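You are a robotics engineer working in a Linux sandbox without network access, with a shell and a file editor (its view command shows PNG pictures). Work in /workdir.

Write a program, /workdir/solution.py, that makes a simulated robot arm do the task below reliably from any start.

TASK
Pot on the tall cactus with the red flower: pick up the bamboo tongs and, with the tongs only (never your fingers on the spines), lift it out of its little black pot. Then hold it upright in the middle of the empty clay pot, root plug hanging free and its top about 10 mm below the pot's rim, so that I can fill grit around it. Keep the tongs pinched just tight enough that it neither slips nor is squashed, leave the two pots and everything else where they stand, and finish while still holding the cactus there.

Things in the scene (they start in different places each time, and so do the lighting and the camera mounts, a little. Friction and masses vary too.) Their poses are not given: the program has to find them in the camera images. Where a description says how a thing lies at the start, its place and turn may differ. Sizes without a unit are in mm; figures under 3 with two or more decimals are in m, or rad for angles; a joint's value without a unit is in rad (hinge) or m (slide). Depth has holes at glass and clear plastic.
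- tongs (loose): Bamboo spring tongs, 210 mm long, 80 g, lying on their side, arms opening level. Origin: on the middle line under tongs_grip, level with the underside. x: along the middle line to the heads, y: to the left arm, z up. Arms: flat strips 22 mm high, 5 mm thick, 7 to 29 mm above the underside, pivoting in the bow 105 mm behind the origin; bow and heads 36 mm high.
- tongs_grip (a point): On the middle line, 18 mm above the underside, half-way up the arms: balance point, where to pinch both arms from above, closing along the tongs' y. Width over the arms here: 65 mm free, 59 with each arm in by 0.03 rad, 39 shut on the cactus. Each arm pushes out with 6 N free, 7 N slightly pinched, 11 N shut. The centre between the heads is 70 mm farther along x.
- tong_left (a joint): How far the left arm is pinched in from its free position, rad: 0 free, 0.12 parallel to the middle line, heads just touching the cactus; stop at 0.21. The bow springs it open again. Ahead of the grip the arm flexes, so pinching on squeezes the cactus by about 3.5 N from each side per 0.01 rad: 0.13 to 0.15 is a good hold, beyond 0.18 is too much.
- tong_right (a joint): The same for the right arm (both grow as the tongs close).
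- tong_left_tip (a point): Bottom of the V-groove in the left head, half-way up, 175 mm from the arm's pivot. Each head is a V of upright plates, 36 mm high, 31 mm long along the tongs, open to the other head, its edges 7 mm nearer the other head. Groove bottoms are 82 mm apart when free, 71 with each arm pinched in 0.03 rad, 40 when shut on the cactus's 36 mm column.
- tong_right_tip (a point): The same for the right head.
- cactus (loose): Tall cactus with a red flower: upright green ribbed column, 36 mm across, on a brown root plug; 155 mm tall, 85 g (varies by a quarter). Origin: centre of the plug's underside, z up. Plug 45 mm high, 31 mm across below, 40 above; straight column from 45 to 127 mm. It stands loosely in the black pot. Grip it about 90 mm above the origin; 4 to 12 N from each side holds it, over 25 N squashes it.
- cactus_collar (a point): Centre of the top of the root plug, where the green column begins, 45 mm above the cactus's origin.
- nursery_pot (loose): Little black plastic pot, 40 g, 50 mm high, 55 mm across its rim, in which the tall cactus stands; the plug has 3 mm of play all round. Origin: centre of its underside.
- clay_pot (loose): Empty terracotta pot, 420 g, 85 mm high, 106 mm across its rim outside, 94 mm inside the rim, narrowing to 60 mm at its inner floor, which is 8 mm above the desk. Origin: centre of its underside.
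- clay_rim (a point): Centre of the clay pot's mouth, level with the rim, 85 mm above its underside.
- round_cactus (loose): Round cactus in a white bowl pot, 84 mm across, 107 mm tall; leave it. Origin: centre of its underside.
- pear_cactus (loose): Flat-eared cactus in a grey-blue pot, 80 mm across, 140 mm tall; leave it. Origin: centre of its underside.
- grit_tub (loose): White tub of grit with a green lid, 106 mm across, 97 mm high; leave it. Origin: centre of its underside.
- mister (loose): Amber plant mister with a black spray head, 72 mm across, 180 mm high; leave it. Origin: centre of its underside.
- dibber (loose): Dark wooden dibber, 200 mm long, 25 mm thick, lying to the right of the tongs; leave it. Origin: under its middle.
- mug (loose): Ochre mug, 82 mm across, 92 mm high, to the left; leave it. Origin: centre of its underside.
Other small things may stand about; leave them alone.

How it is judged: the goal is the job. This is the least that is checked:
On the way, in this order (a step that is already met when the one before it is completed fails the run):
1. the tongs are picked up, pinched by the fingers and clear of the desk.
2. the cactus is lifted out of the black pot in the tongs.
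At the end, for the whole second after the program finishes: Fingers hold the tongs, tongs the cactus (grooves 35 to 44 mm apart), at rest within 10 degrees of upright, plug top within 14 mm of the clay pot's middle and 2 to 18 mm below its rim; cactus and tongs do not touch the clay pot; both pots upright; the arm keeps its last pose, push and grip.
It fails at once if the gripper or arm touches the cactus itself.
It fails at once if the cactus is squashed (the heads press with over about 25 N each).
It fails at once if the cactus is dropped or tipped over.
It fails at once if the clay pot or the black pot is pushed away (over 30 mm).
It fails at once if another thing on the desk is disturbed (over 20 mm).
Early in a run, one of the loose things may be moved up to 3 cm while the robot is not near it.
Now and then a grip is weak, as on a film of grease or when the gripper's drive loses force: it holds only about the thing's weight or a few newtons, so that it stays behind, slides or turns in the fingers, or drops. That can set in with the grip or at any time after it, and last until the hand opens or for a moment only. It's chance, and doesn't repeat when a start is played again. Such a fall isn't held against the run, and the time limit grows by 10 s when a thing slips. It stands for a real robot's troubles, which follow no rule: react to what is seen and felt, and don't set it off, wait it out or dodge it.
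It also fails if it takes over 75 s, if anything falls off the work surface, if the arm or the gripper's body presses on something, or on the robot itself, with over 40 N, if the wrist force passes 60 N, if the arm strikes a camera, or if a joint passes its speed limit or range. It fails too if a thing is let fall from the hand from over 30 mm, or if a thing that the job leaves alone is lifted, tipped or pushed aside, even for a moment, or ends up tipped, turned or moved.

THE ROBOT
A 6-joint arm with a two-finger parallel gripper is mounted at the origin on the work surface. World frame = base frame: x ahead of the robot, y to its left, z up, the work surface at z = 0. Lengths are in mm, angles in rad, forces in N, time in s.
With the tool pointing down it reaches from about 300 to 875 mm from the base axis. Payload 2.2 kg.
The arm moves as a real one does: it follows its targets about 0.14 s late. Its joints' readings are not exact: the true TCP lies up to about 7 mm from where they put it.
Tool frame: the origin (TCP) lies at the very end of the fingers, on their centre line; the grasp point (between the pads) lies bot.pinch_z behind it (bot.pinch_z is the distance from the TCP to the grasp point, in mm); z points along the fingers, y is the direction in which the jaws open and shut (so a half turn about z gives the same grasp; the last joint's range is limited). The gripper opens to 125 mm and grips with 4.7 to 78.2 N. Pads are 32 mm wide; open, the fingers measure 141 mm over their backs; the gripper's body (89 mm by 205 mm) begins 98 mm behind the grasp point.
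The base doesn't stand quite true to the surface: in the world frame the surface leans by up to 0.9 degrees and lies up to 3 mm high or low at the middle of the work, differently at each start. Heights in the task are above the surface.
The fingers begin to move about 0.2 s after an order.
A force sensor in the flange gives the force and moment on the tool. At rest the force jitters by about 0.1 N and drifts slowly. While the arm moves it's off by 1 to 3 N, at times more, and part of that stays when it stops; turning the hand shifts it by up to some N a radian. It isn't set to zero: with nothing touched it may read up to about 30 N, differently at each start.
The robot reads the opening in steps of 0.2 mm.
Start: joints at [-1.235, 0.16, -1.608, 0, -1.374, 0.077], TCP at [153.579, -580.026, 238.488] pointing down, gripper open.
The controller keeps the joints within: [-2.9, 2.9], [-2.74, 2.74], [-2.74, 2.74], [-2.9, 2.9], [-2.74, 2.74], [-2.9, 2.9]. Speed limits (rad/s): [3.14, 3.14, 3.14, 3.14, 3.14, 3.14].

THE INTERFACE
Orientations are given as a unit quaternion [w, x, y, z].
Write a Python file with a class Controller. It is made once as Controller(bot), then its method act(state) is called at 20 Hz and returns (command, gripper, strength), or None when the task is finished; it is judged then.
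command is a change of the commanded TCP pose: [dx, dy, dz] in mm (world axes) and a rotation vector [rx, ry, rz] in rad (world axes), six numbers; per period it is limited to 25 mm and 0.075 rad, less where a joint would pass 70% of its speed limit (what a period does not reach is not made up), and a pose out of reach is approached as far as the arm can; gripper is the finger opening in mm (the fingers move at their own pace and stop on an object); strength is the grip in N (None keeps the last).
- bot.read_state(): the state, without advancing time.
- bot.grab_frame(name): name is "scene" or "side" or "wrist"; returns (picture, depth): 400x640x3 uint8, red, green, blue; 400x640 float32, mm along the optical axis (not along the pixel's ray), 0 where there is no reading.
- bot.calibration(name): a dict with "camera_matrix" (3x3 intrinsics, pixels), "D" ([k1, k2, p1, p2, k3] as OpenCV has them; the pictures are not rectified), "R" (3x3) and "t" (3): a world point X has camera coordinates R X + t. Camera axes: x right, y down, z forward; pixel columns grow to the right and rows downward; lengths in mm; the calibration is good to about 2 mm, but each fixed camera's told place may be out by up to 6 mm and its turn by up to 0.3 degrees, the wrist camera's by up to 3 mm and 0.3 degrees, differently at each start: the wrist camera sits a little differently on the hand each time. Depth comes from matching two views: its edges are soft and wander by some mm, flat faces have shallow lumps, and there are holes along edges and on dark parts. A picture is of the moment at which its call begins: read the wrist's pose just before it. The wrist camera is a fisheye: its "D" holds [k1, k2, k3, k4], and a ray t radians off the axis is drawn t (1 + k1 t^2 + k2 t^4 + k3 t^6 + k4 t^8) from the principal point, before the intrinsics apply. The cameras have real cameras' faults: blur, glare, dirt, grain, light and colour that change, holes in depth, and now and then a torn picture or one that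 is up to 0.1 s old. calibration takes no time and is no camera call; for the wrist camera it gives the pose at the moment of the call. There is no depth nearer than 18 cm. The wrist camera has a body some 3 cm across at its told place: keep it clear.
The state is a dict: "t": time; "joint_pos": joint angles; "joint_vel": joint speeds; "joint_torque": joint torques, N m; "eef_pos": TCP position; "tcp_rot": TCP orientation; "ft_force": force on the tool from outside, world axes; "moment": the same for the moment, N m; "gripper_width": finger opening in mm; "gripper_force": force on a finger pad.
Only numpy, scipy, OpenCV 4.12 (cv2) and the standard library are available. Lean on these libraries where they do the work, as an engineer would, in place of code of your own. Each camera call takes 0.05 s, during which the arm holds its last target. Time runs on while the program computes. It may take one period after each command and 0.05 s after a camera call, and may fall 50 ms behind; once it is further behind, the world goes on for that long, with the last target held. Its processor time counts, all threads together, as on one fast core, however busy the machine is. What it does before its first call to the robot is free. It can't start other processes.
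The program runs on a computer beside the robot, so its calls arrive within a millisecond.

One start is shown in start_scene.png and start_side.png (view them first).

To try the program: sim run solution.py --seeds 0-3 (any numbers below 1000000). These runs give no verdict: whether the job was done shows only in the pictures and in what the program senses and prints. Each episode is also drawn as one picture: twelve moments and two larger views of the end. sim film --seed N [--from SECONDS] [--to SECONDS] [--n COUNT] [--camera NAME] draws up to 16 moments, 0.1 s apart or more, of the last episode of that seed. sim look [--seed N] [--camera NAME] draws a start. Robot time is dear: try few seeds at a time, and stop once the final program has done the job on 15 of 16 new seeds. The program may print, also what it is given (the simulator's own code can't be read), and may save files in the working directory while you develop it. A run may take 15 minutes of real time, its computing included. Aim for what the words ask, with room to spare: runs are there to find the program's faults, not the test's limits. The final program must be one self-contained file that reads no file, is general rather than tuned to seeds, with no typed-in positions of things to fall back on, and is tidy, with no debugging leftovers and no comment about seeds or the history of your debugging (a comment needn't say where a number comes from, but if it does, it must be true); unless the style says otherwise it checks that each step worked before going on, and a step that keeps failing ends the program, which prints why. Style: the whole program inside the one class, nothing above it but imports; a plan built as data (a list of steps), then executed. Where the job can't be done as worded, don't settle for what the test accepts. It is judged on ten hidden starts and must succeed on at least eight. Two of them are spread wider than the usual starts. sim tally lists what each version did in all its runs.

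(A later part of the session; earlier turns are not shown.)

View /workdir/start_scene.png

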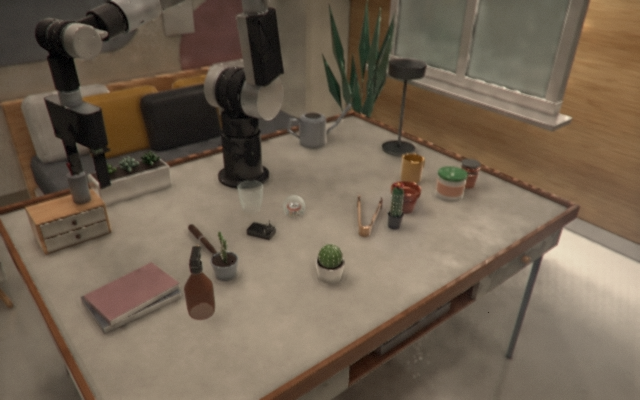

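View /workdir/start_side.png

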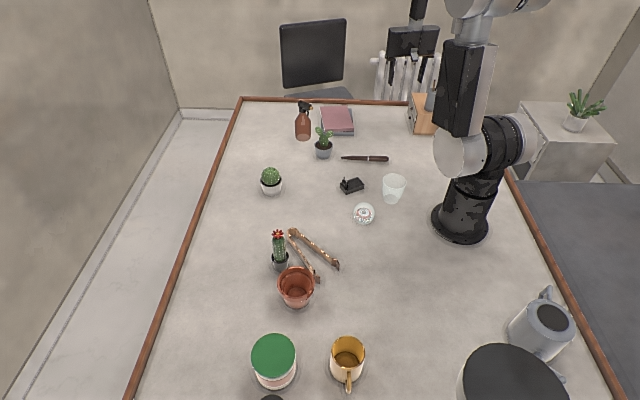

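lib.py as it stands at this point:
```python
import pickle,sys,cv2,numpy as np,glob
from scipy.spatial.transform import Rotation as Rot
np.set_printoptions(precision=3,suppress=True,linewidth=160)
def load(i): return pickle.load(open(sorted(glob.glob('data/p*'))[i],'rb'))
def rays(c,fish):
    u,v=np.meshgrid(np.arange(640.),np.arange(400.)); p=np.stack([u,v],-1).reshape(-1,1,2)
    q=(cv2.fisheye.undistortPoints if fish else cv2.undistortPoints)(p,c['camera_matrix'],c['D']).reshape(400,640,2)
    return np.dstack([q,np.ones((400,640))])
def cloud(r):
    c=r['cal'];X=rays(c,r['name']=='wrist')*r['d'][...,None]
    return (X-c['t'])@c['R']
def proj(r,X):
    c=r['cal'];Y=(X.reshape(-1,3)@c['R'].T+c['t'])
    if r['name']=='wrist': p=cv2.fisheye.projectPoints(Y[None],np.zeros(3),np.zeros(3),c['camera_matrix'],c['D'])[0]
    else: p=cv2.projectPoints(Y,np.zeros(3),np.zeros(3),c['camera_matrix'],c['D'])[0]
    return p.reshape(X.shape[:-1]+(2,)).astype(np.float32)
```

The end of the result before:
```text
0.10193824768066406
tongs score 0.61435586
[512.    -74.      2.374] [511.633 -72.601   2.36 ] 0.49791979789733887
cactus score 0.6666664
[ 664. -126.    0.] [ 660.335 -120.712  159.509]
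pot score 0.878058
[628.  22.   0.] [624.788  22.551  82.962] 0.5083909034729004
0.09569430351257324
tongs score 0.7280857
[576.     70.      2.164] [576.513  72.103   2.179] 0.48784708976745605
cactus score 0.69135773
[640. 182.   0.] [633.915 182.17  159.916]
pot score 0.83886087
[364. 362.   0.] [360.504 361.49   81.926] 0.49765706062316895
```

```bash
cd /workdir; cat solution.py devtail.py > dev.py; sim run dev.py --seeds 0
```

```text
seed 0: stopped at 36.03 s: the program stopped with an error, or used up its computing time (36.03 s, 0.43 s of it while the program computed)
  peaks (forces smoothed over 0.04 s; joint_speed as a share of its limit): {'wrist_N': 3.59, 'joint_speed': 0.52}
  printed:
    Exception ignored in: <_io.BufferedWriter name='data/p1799223633737.pkl'>
    Traceback (most recent call last):
      File "/workdir/dev.py", line 358, in act
        pickle.dump((s.bot.rec,s.log),open(f,'wb'))
    OSError: [Errno 27] File too large
    Traceback (most recent call last):
      File "/workdir/dev.py", line 358, in act
        pickle.dump((s.bot.rec,s.log),open(f,'wb'))
        ~~~~~~~~~~~^^^^^^^^^^^^^^^^^^^^^^^^^^^^^^^^
    OSError: [Errno 27] File too large
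    5.22 tongs score 0.55974877
    5.22 cactus score 0.69135773
    5.22 pot score 0.86479616
    5.22 survey [508.    -50.      2.374] [ 664. -126.    0.] [628.  26.   0.]
    8.43 trim [-1.085  4.843 -5.864  0.     0.    -0.001]
    8.88 tongs [514.133 -74.215   2.36 ] [-0.016  0.003  7.223]
    9.88 trim [ 0.517  0.218  0.436 -0.    -0.001  0.   ]
    10.33 tongs [514.786 -74.233   2.359] [-0.017  0.004  7.659]
    11.38 trim [-0.208  0.305 -0.406  0.     0.001  0.   ]
    11.38 snap 8 [514.994 -74.538  59.148] 89.98 0.0 [  4.964  -5.04  -17.776] [-0.068 -0.25   0.065]
    12.53 trim [-0.329  0.311 -0.382  0.     0.001  0.   ]
    12.53 snap 10 [515.115 -74.544   5.624] 89.98 0.0 [  6.494  -4.534 -17.191] [-0.065 -0.303  0.067]
    14.28 snap 12 [515.266 -74.311   5.542] 41.14 9.998881481587887 [  5.798  -4.272 -15.723] [ 0.038 -0.33   0.046]
    15.28 snap 14 [515.089 -74.352   5.416] 59.18000000000001 6.31827030912973 [  6.407  -5.022 -16.44 ] [-0.105 -0.313  0.081]
    16.03 trim [-0.24  -0.055 -0.172 -0.     0.001 -0.   ]
    16.03 snap 16 [515.026 -74.178  25.414] 59.18000000000001 6.467475750250742 [  7.239  -4.949 -17.858] [-0.058 -0.366  0.066]
    17.38 trim [ 0.243 -0.223  0.167 -0.001  0.001  0.   ]
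    17.38 snap 18 [514.543 -74.01  213.575] 59.18000000000001 6.4667760411975905 [  6.895  -5.749 -18.365] [-0.078 -0.315  0.074]
    18.73 trim [ 0.411 -0.091  1.193  0.001 -0.002 -0.001]
    19.18 cactus [ 667.046 -124.404  160.416] [-0.018  0.009 10.702]
    19.78 trim [-0.49   0.928 -1.613  0.     0.003  0.002]
    20.23 cactus [ 667.324 -124.198  160.103] [-0.018  0.009 11.248]
    21.13 trim [ 0.2   -1.031  0.943 -0.001 -0.002 -0.001]
    21.58 snap 24 [ 667.832 -193.716  167.741] 59.18000000000001 6.467150228563696 [  0.127  -3.993 -18.987] [-0.149 -0.133  0.036]
    23.13 trim [-0.608  0.511 -1.145  0.001  0.002  0.   ]
    23.58 snap 26 [ 667.054 -194.307   79.145] 59.18000000000001 6.467260097851977 [  0.706  -4.62  -18.053] [-0.178 -0.147  0.038]
    25.08 w 41 41.14 9.856729083694518 [  0.247  -4.639 -18.345]
    25.58 w 40 40.260000000000005 10.200660091359168 [  0.771  -4.696 -18.322]
    26.08 w 39 39.160000000000004 11.050224885111675 [  0.236  -4.709 -17.838]
    26.58 w 38 38.28 14.121965636441018 [ -0.204  -4.837 -17.79 ]
    27.08 w 37 37.400000000000006 17.7390718460083 [  0.016  -5.217 -17.895]
    27.53 w 36.4 36.96 20.12768715620041 [  0.394  -4.91  -17.673]
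    27.53 snap 28 [ 667.127 -194.092   79.154] 36.96 20.12768715620041 [  0.394  -4.91  -17.673] [-0.114 -0.173  0.039]
    29.13 trim [ 0.41  -0.158  0.673 -0.001 -0.001  0.   ]
    29.58 snap 30 [ 667.467 -193.888  139.863] 36.96 19.851880967617035 [ -0.185  -4.278 -19.793] [-0.214 -0.115  0.037]
    31.03 trim [ 0.152 -0.139  0.313  0.    -0.001 -0.   ]
    31.03 snap 32 [ 667.116 -194.059  266.79 ] 36.96 19.852105379104614 [  0.157  -5.162 -19.205] [-0.246 -0.141  0.046]
    32.43 trim [-0.355  0.356 -0.447  0.     0.001  0.   ]
    32.88 trim [-0.083  0.434 -0.081  0.    -0.     0.001]
    32.88 pot [626.908  18.687  83.554] [-0.018  0.007 10.069]
    33.93 trim [-0.08  -0.166 -0.197  0.    -0.    -0.   ]
    33.93 pot [628.322  18.824  84.213] [-0.018  0.006 10.203]
    35.93 trim [-0.351  0.135 -0.532  0.     0.001 -0.   ]
    35.93 snap 38 [628.617 -51.311 107.483] 36.96 19.85184609889984 [ -0.567  -4.823 -18.725] [-0.25  -0.098  0.043]
    data/p1799223633737.pkl
seed 0 drawn, picture: /workdir/pics/film_3_0.png
1 run
```

View /workdir/pics/film_3_0.png

```bash
cd /workdir; ls -l data; sim film --seed 0 --from 14 --to 36 --n 12 --camera wrist
```

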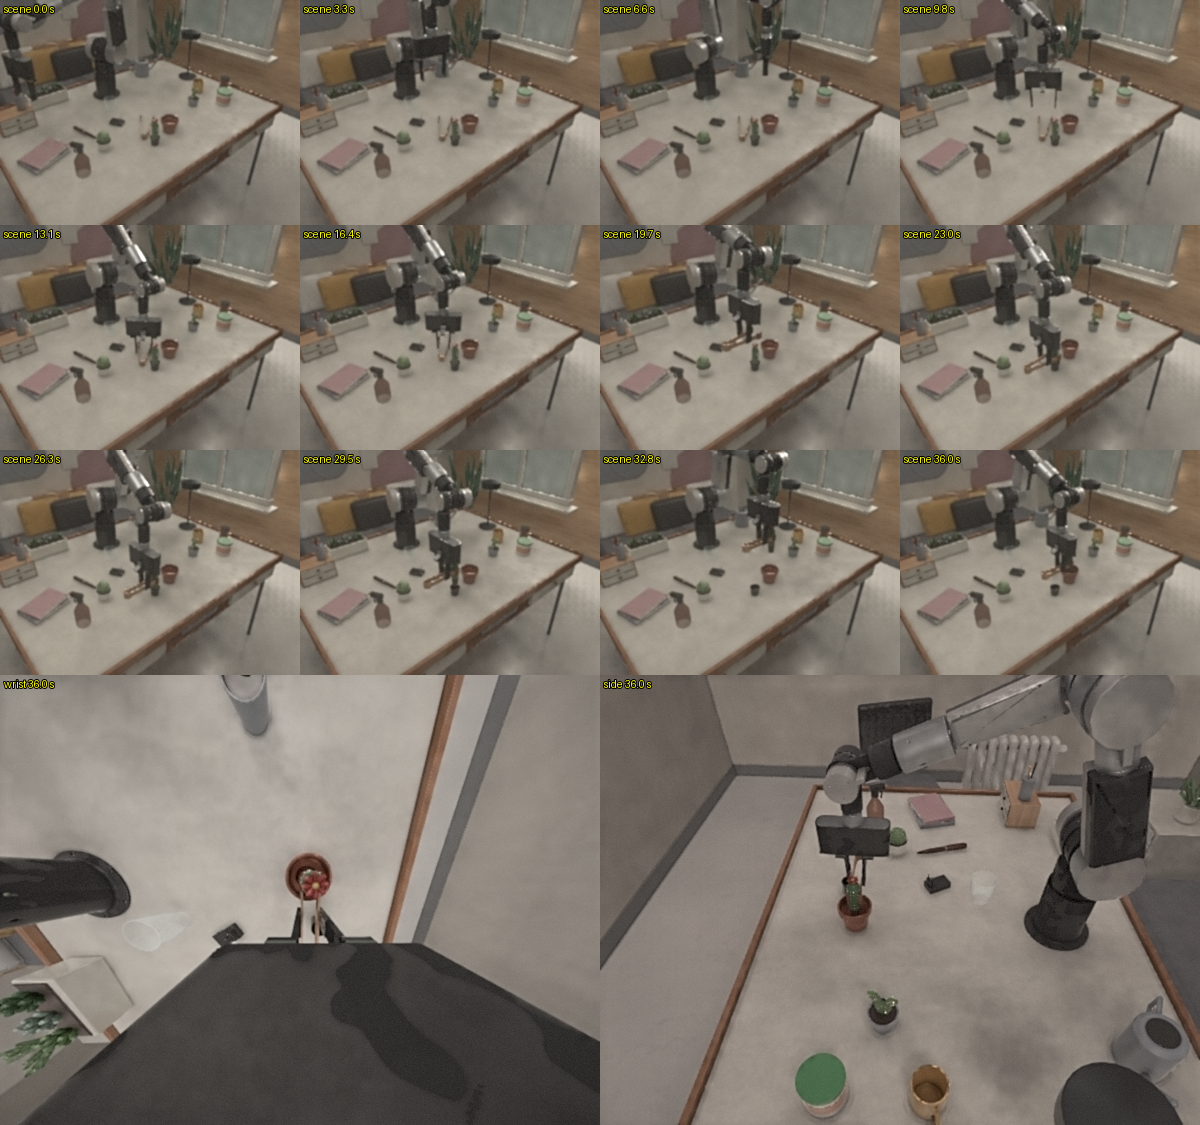

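```text
total 97216
-rw-r--r-- 1 agent agent 16220012 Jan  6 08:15 p1799223326873.pkl
-rw-r--r-- 1 agent agent 16219503 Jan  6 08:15 p1799223327081.pkl
-rw-r--r-- 1 agent agent 67108864 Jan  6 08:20 p1799223633737.pkl
picture: /workdir/pics/part_0_0.png
```

```bash
cd /workdir; python3 - <<'E'
import pickle
f='data/p1799223633737.pkl'
u=pickle._Unpickler(open(f,'rb'))
try:u.load()
except Exception as e: print(e)
rec=[v for v in u.memo.values() if isinstance(v,dict) and 'im' in v and 'd' in v]
print(len(rec)); pickle.dump((rec,[]),open(f,'wb'))
E
sed -i "s/im=im,d=d))/im=im,d=np.round(d*8).clip(0,65535).astype(np.uint16)))/; s/pickle.dump((s.bot.rec,s.log),open(f,'wb'))/[pickle.dump(x,open(f.replace('data\/p','data\/x')+str(i),'wb')) for i,x in enumerate(s.bot.rec[k:k+40] for k in range(0,len(s.bot.rec),40))]; pickle.dump((None,s.log),open(f,'wb'))/" devtail.py
cat >> lib.py <<'E'
def load(i):
    f=i if isinstance(i,str) else sorted(glob.glob('data/p*'))[i]
    rec,log=pickle.load(open(f,'rb'))
    if rec is None:
        rec=sum([pickle.load(open(g,'rb')) for g in sorted(glob.glob(f.replace('data/p','data/x')+'*'))],[])
        for r in rec: r['d']=r['d'].astype(np.float32)/8
    return rec,log
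def crop(r,box=(230,100,430,280),k=2.4,lo=150,hi=450):
    x0,y0,x1,y1=box;d=r['d'][y0:y1,x0:x1]
    dm=cv2.applyColorMap(np.clip((d-lo)/(hi-lo)*255,0,255).astype(np.uint8),cv2.COLORMAP_TURBO);dm[d==0]=0
    return np.vstack([cv2.resize(r['im'][y0:y1,x0:x1,::-1],None,fx=k,fy=k,interpolation=cv2.INTER_CUBIC),cv2.resize(dm,None,fx=k,fy=k,interpolation=0)])
E
python3 - <<'E'
from lib import *
rec,_=load(2)
cv2.imwrite('m.png',np.vstack([np.hstack([crop(rec[i]) for i in I]) for I in ((6,10,14,18),(20,24,26,28))]))
cv2.imwrite('m2.png',np.hstack([crop(rec[i]) for i in (30,32,34,36) if i<len(rec)]))
E
```

View /workdir/m.png

View /workdir/m2.png

```text

37
```

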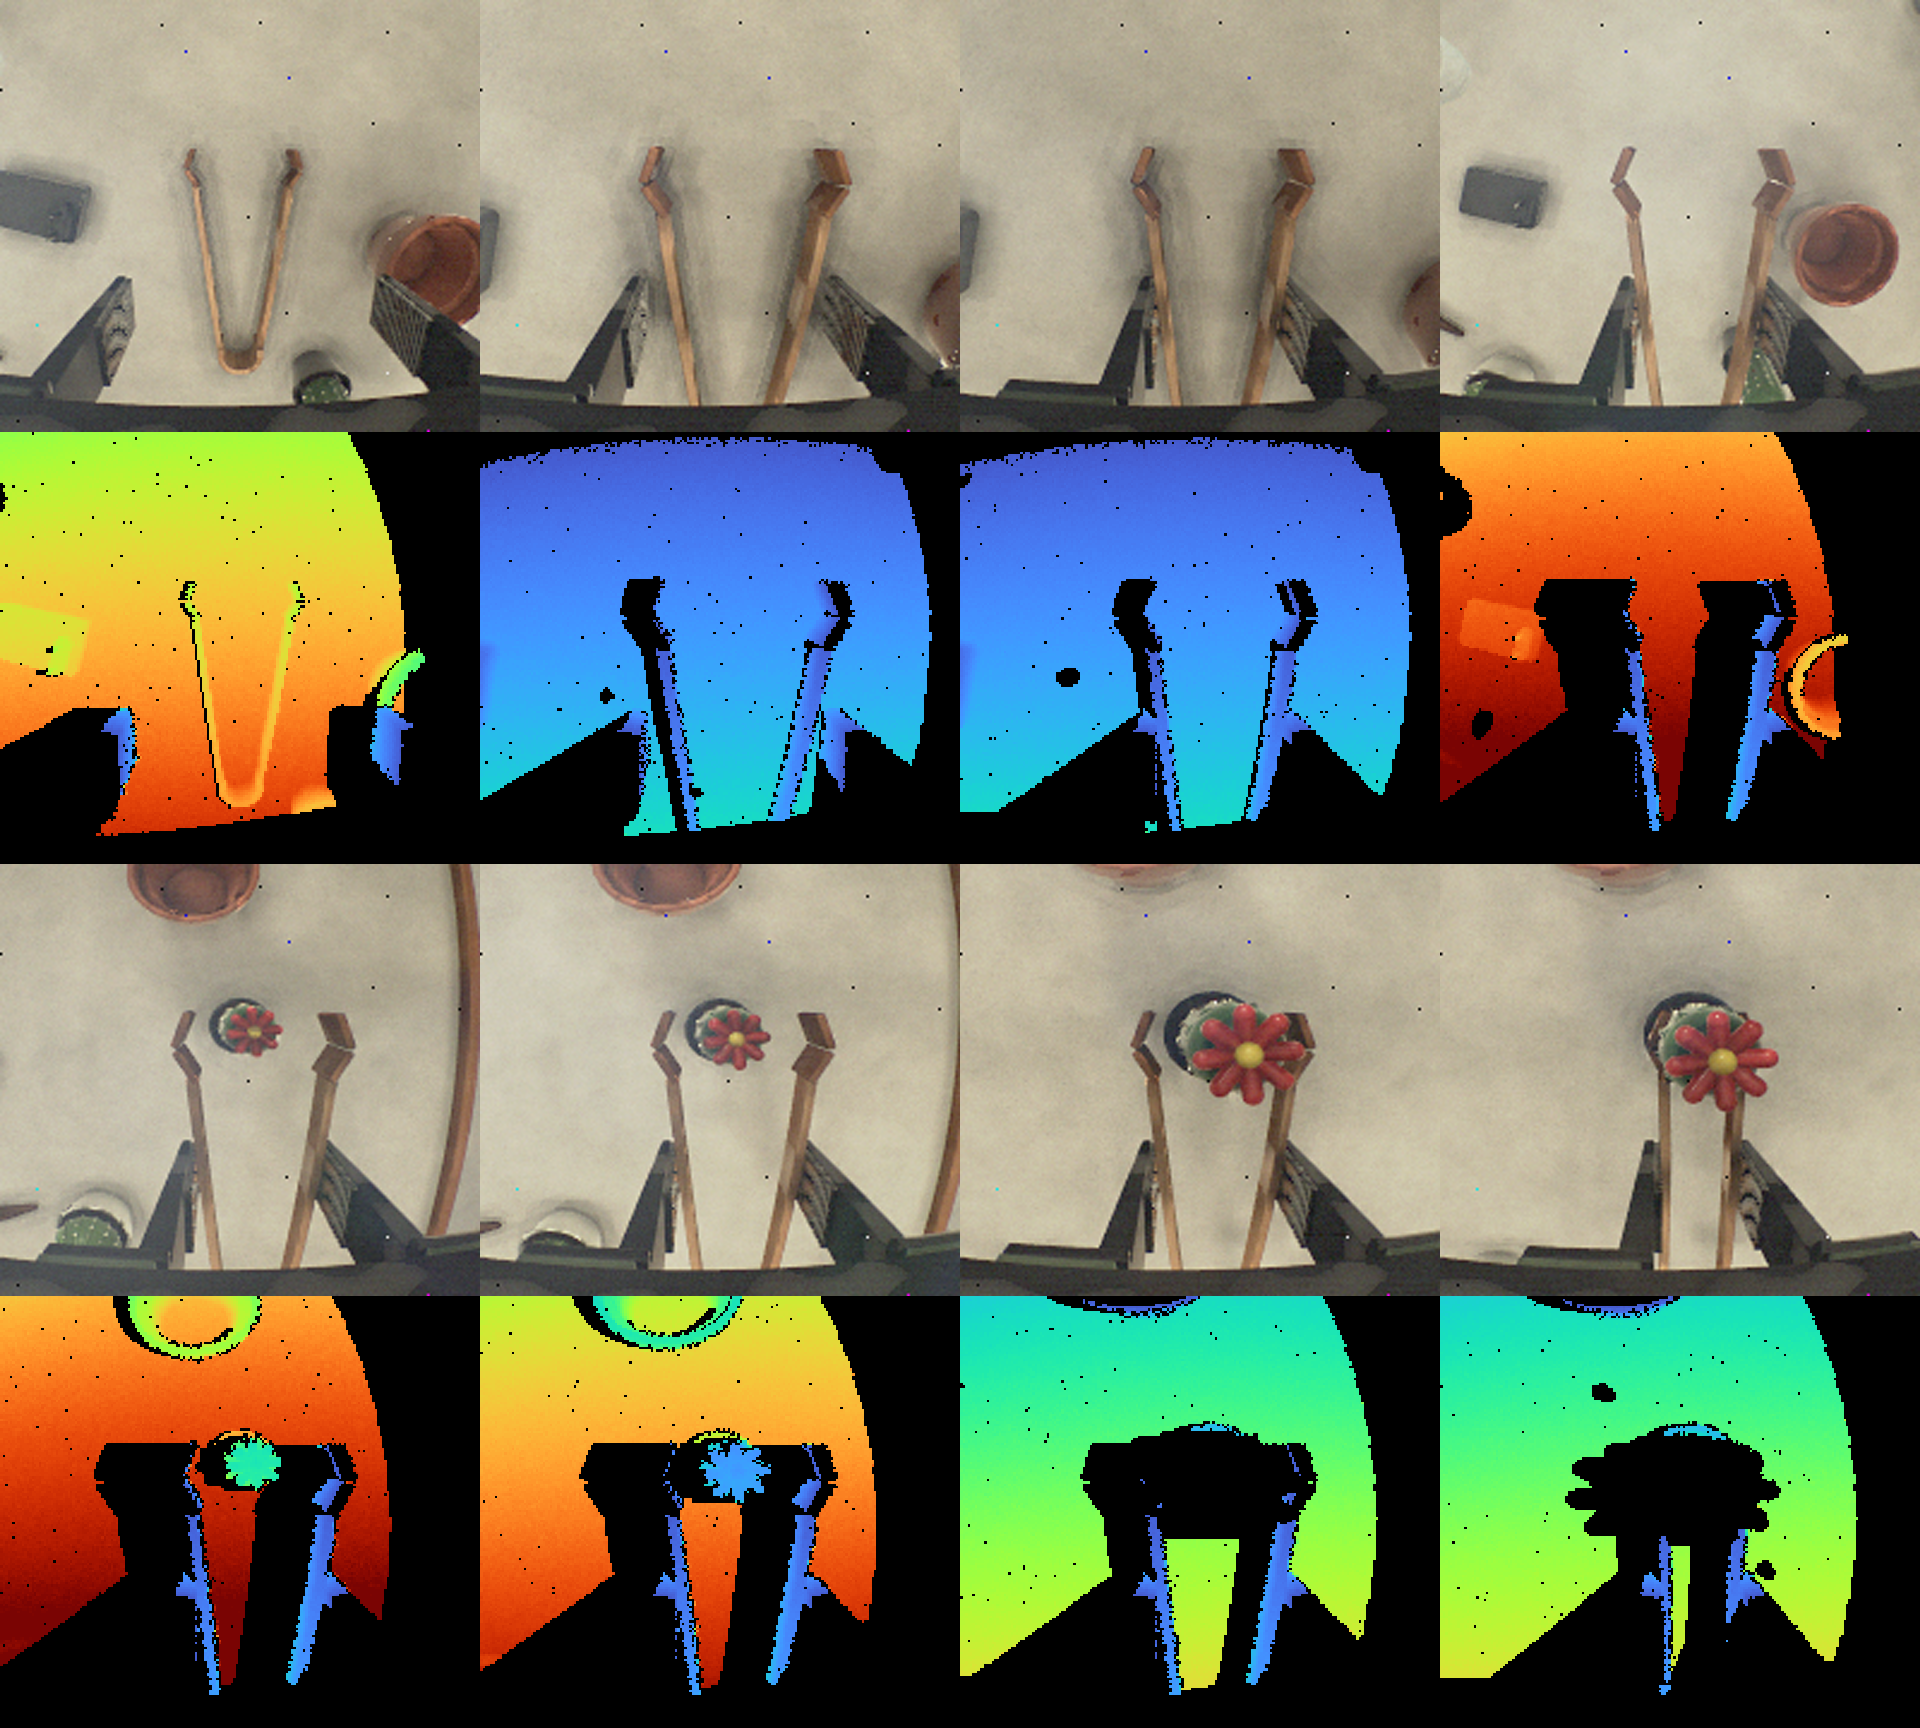

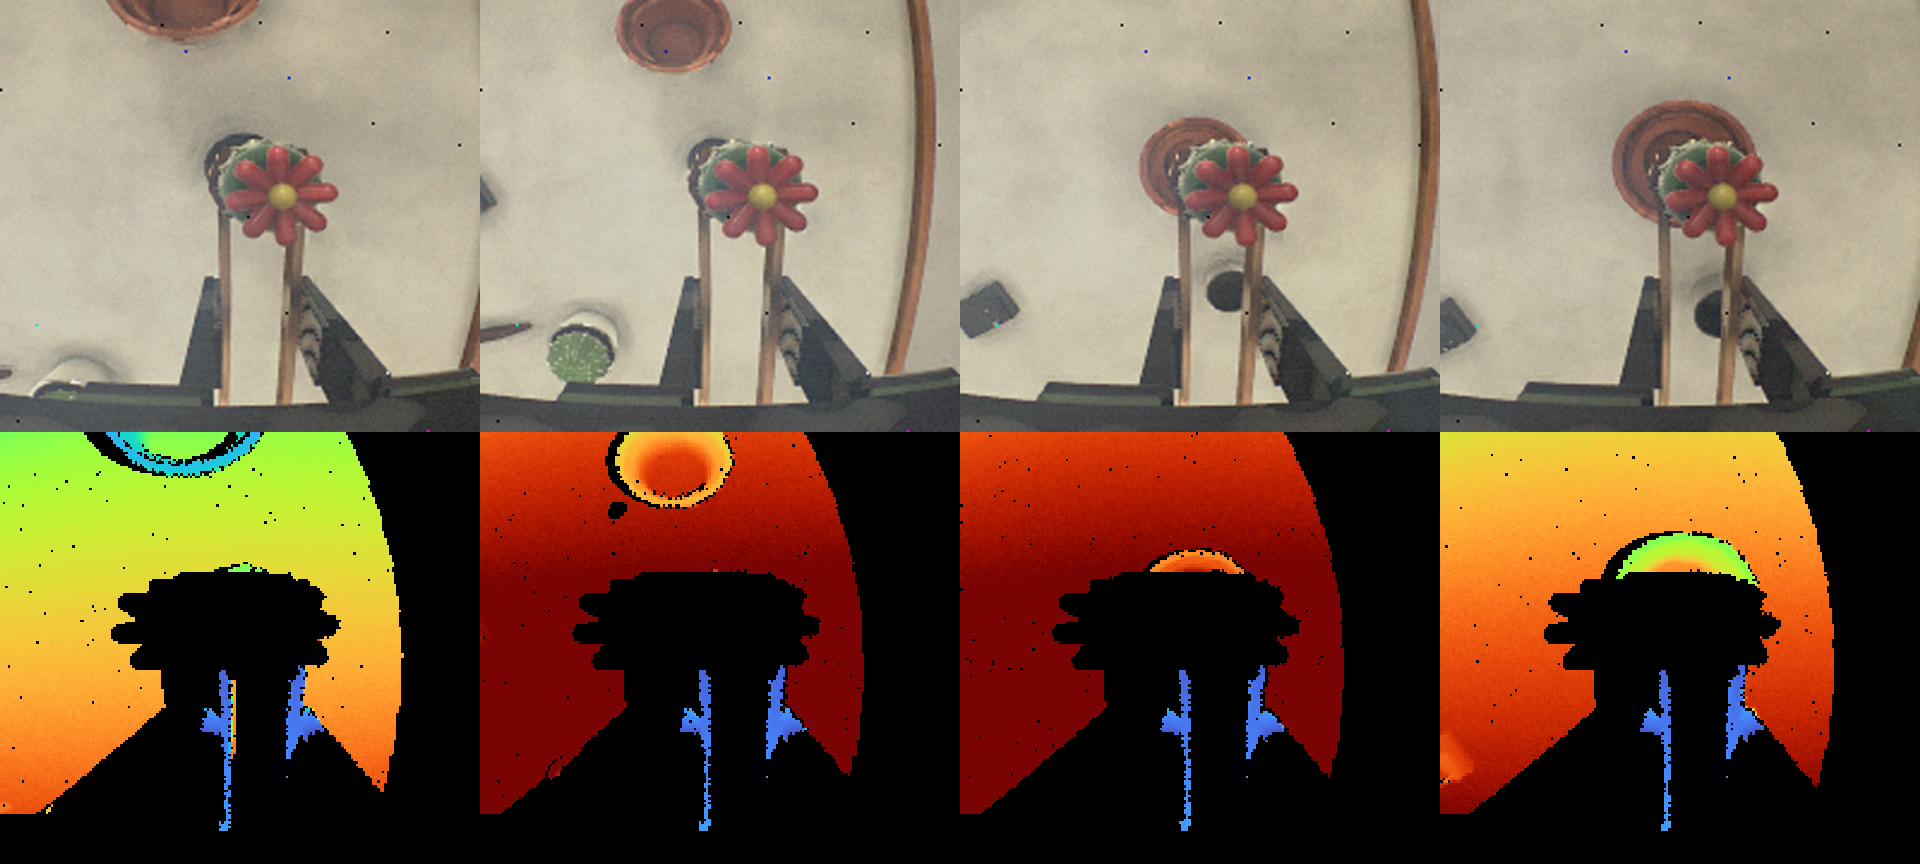

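```bash
cd /workdir; cat > v3.py <<'E'
from lib import *
rec,_=load(2)
def tool(r):
    X=cloud(r)[r['d']>0];R=Rot.from_quat(r['st']['tcp_rot'],scalar_first=True).as_matrix()
    P=(X-r['st']['eef_pos'])@R*[1,-1,-1]-[0,0,11.5]
    return P[(abs(P[:,0])<110)&(abs(P[:,1])<60)&(abs(P[:,2])<40)]
rows=[]
for i in (18,20,24,30,34):
    P=tool(rec[i]);a=np.zeros((360,660,3),np.uint8);b=np.zeros((360,660,3),np.uint8);c=b.copy()
    for im in (b,c):
        for z in (-11,11): cv2.line(im,(0,180-z*4),(660,180-z*4),(80,80,80))
        cv2.line(im,(260,0),(260,360),(80,80,80))
    cv2.line(a,(0,180),(660,180),(80,80,80))
    for p in P:
        col=(0,255,0) if p[1]>0 else (0,160,255)
        cv2.circle(a,(int(260+p[0]*4),int(180-p[1]*4)),1,col,-1)
        cv2.circle(b if p[1]>0 else c,(int(260+p[0]*4),int(180-p[2]*4)),1,col,-1)
    rows.append(np.hstack([a,b[40:320].repeat(1,0).copy() if 0 else b,c]))
cv2.imwrite('m.png',np.vstack(rows))
E
python3 v3.py
```

View /workdir/m.png

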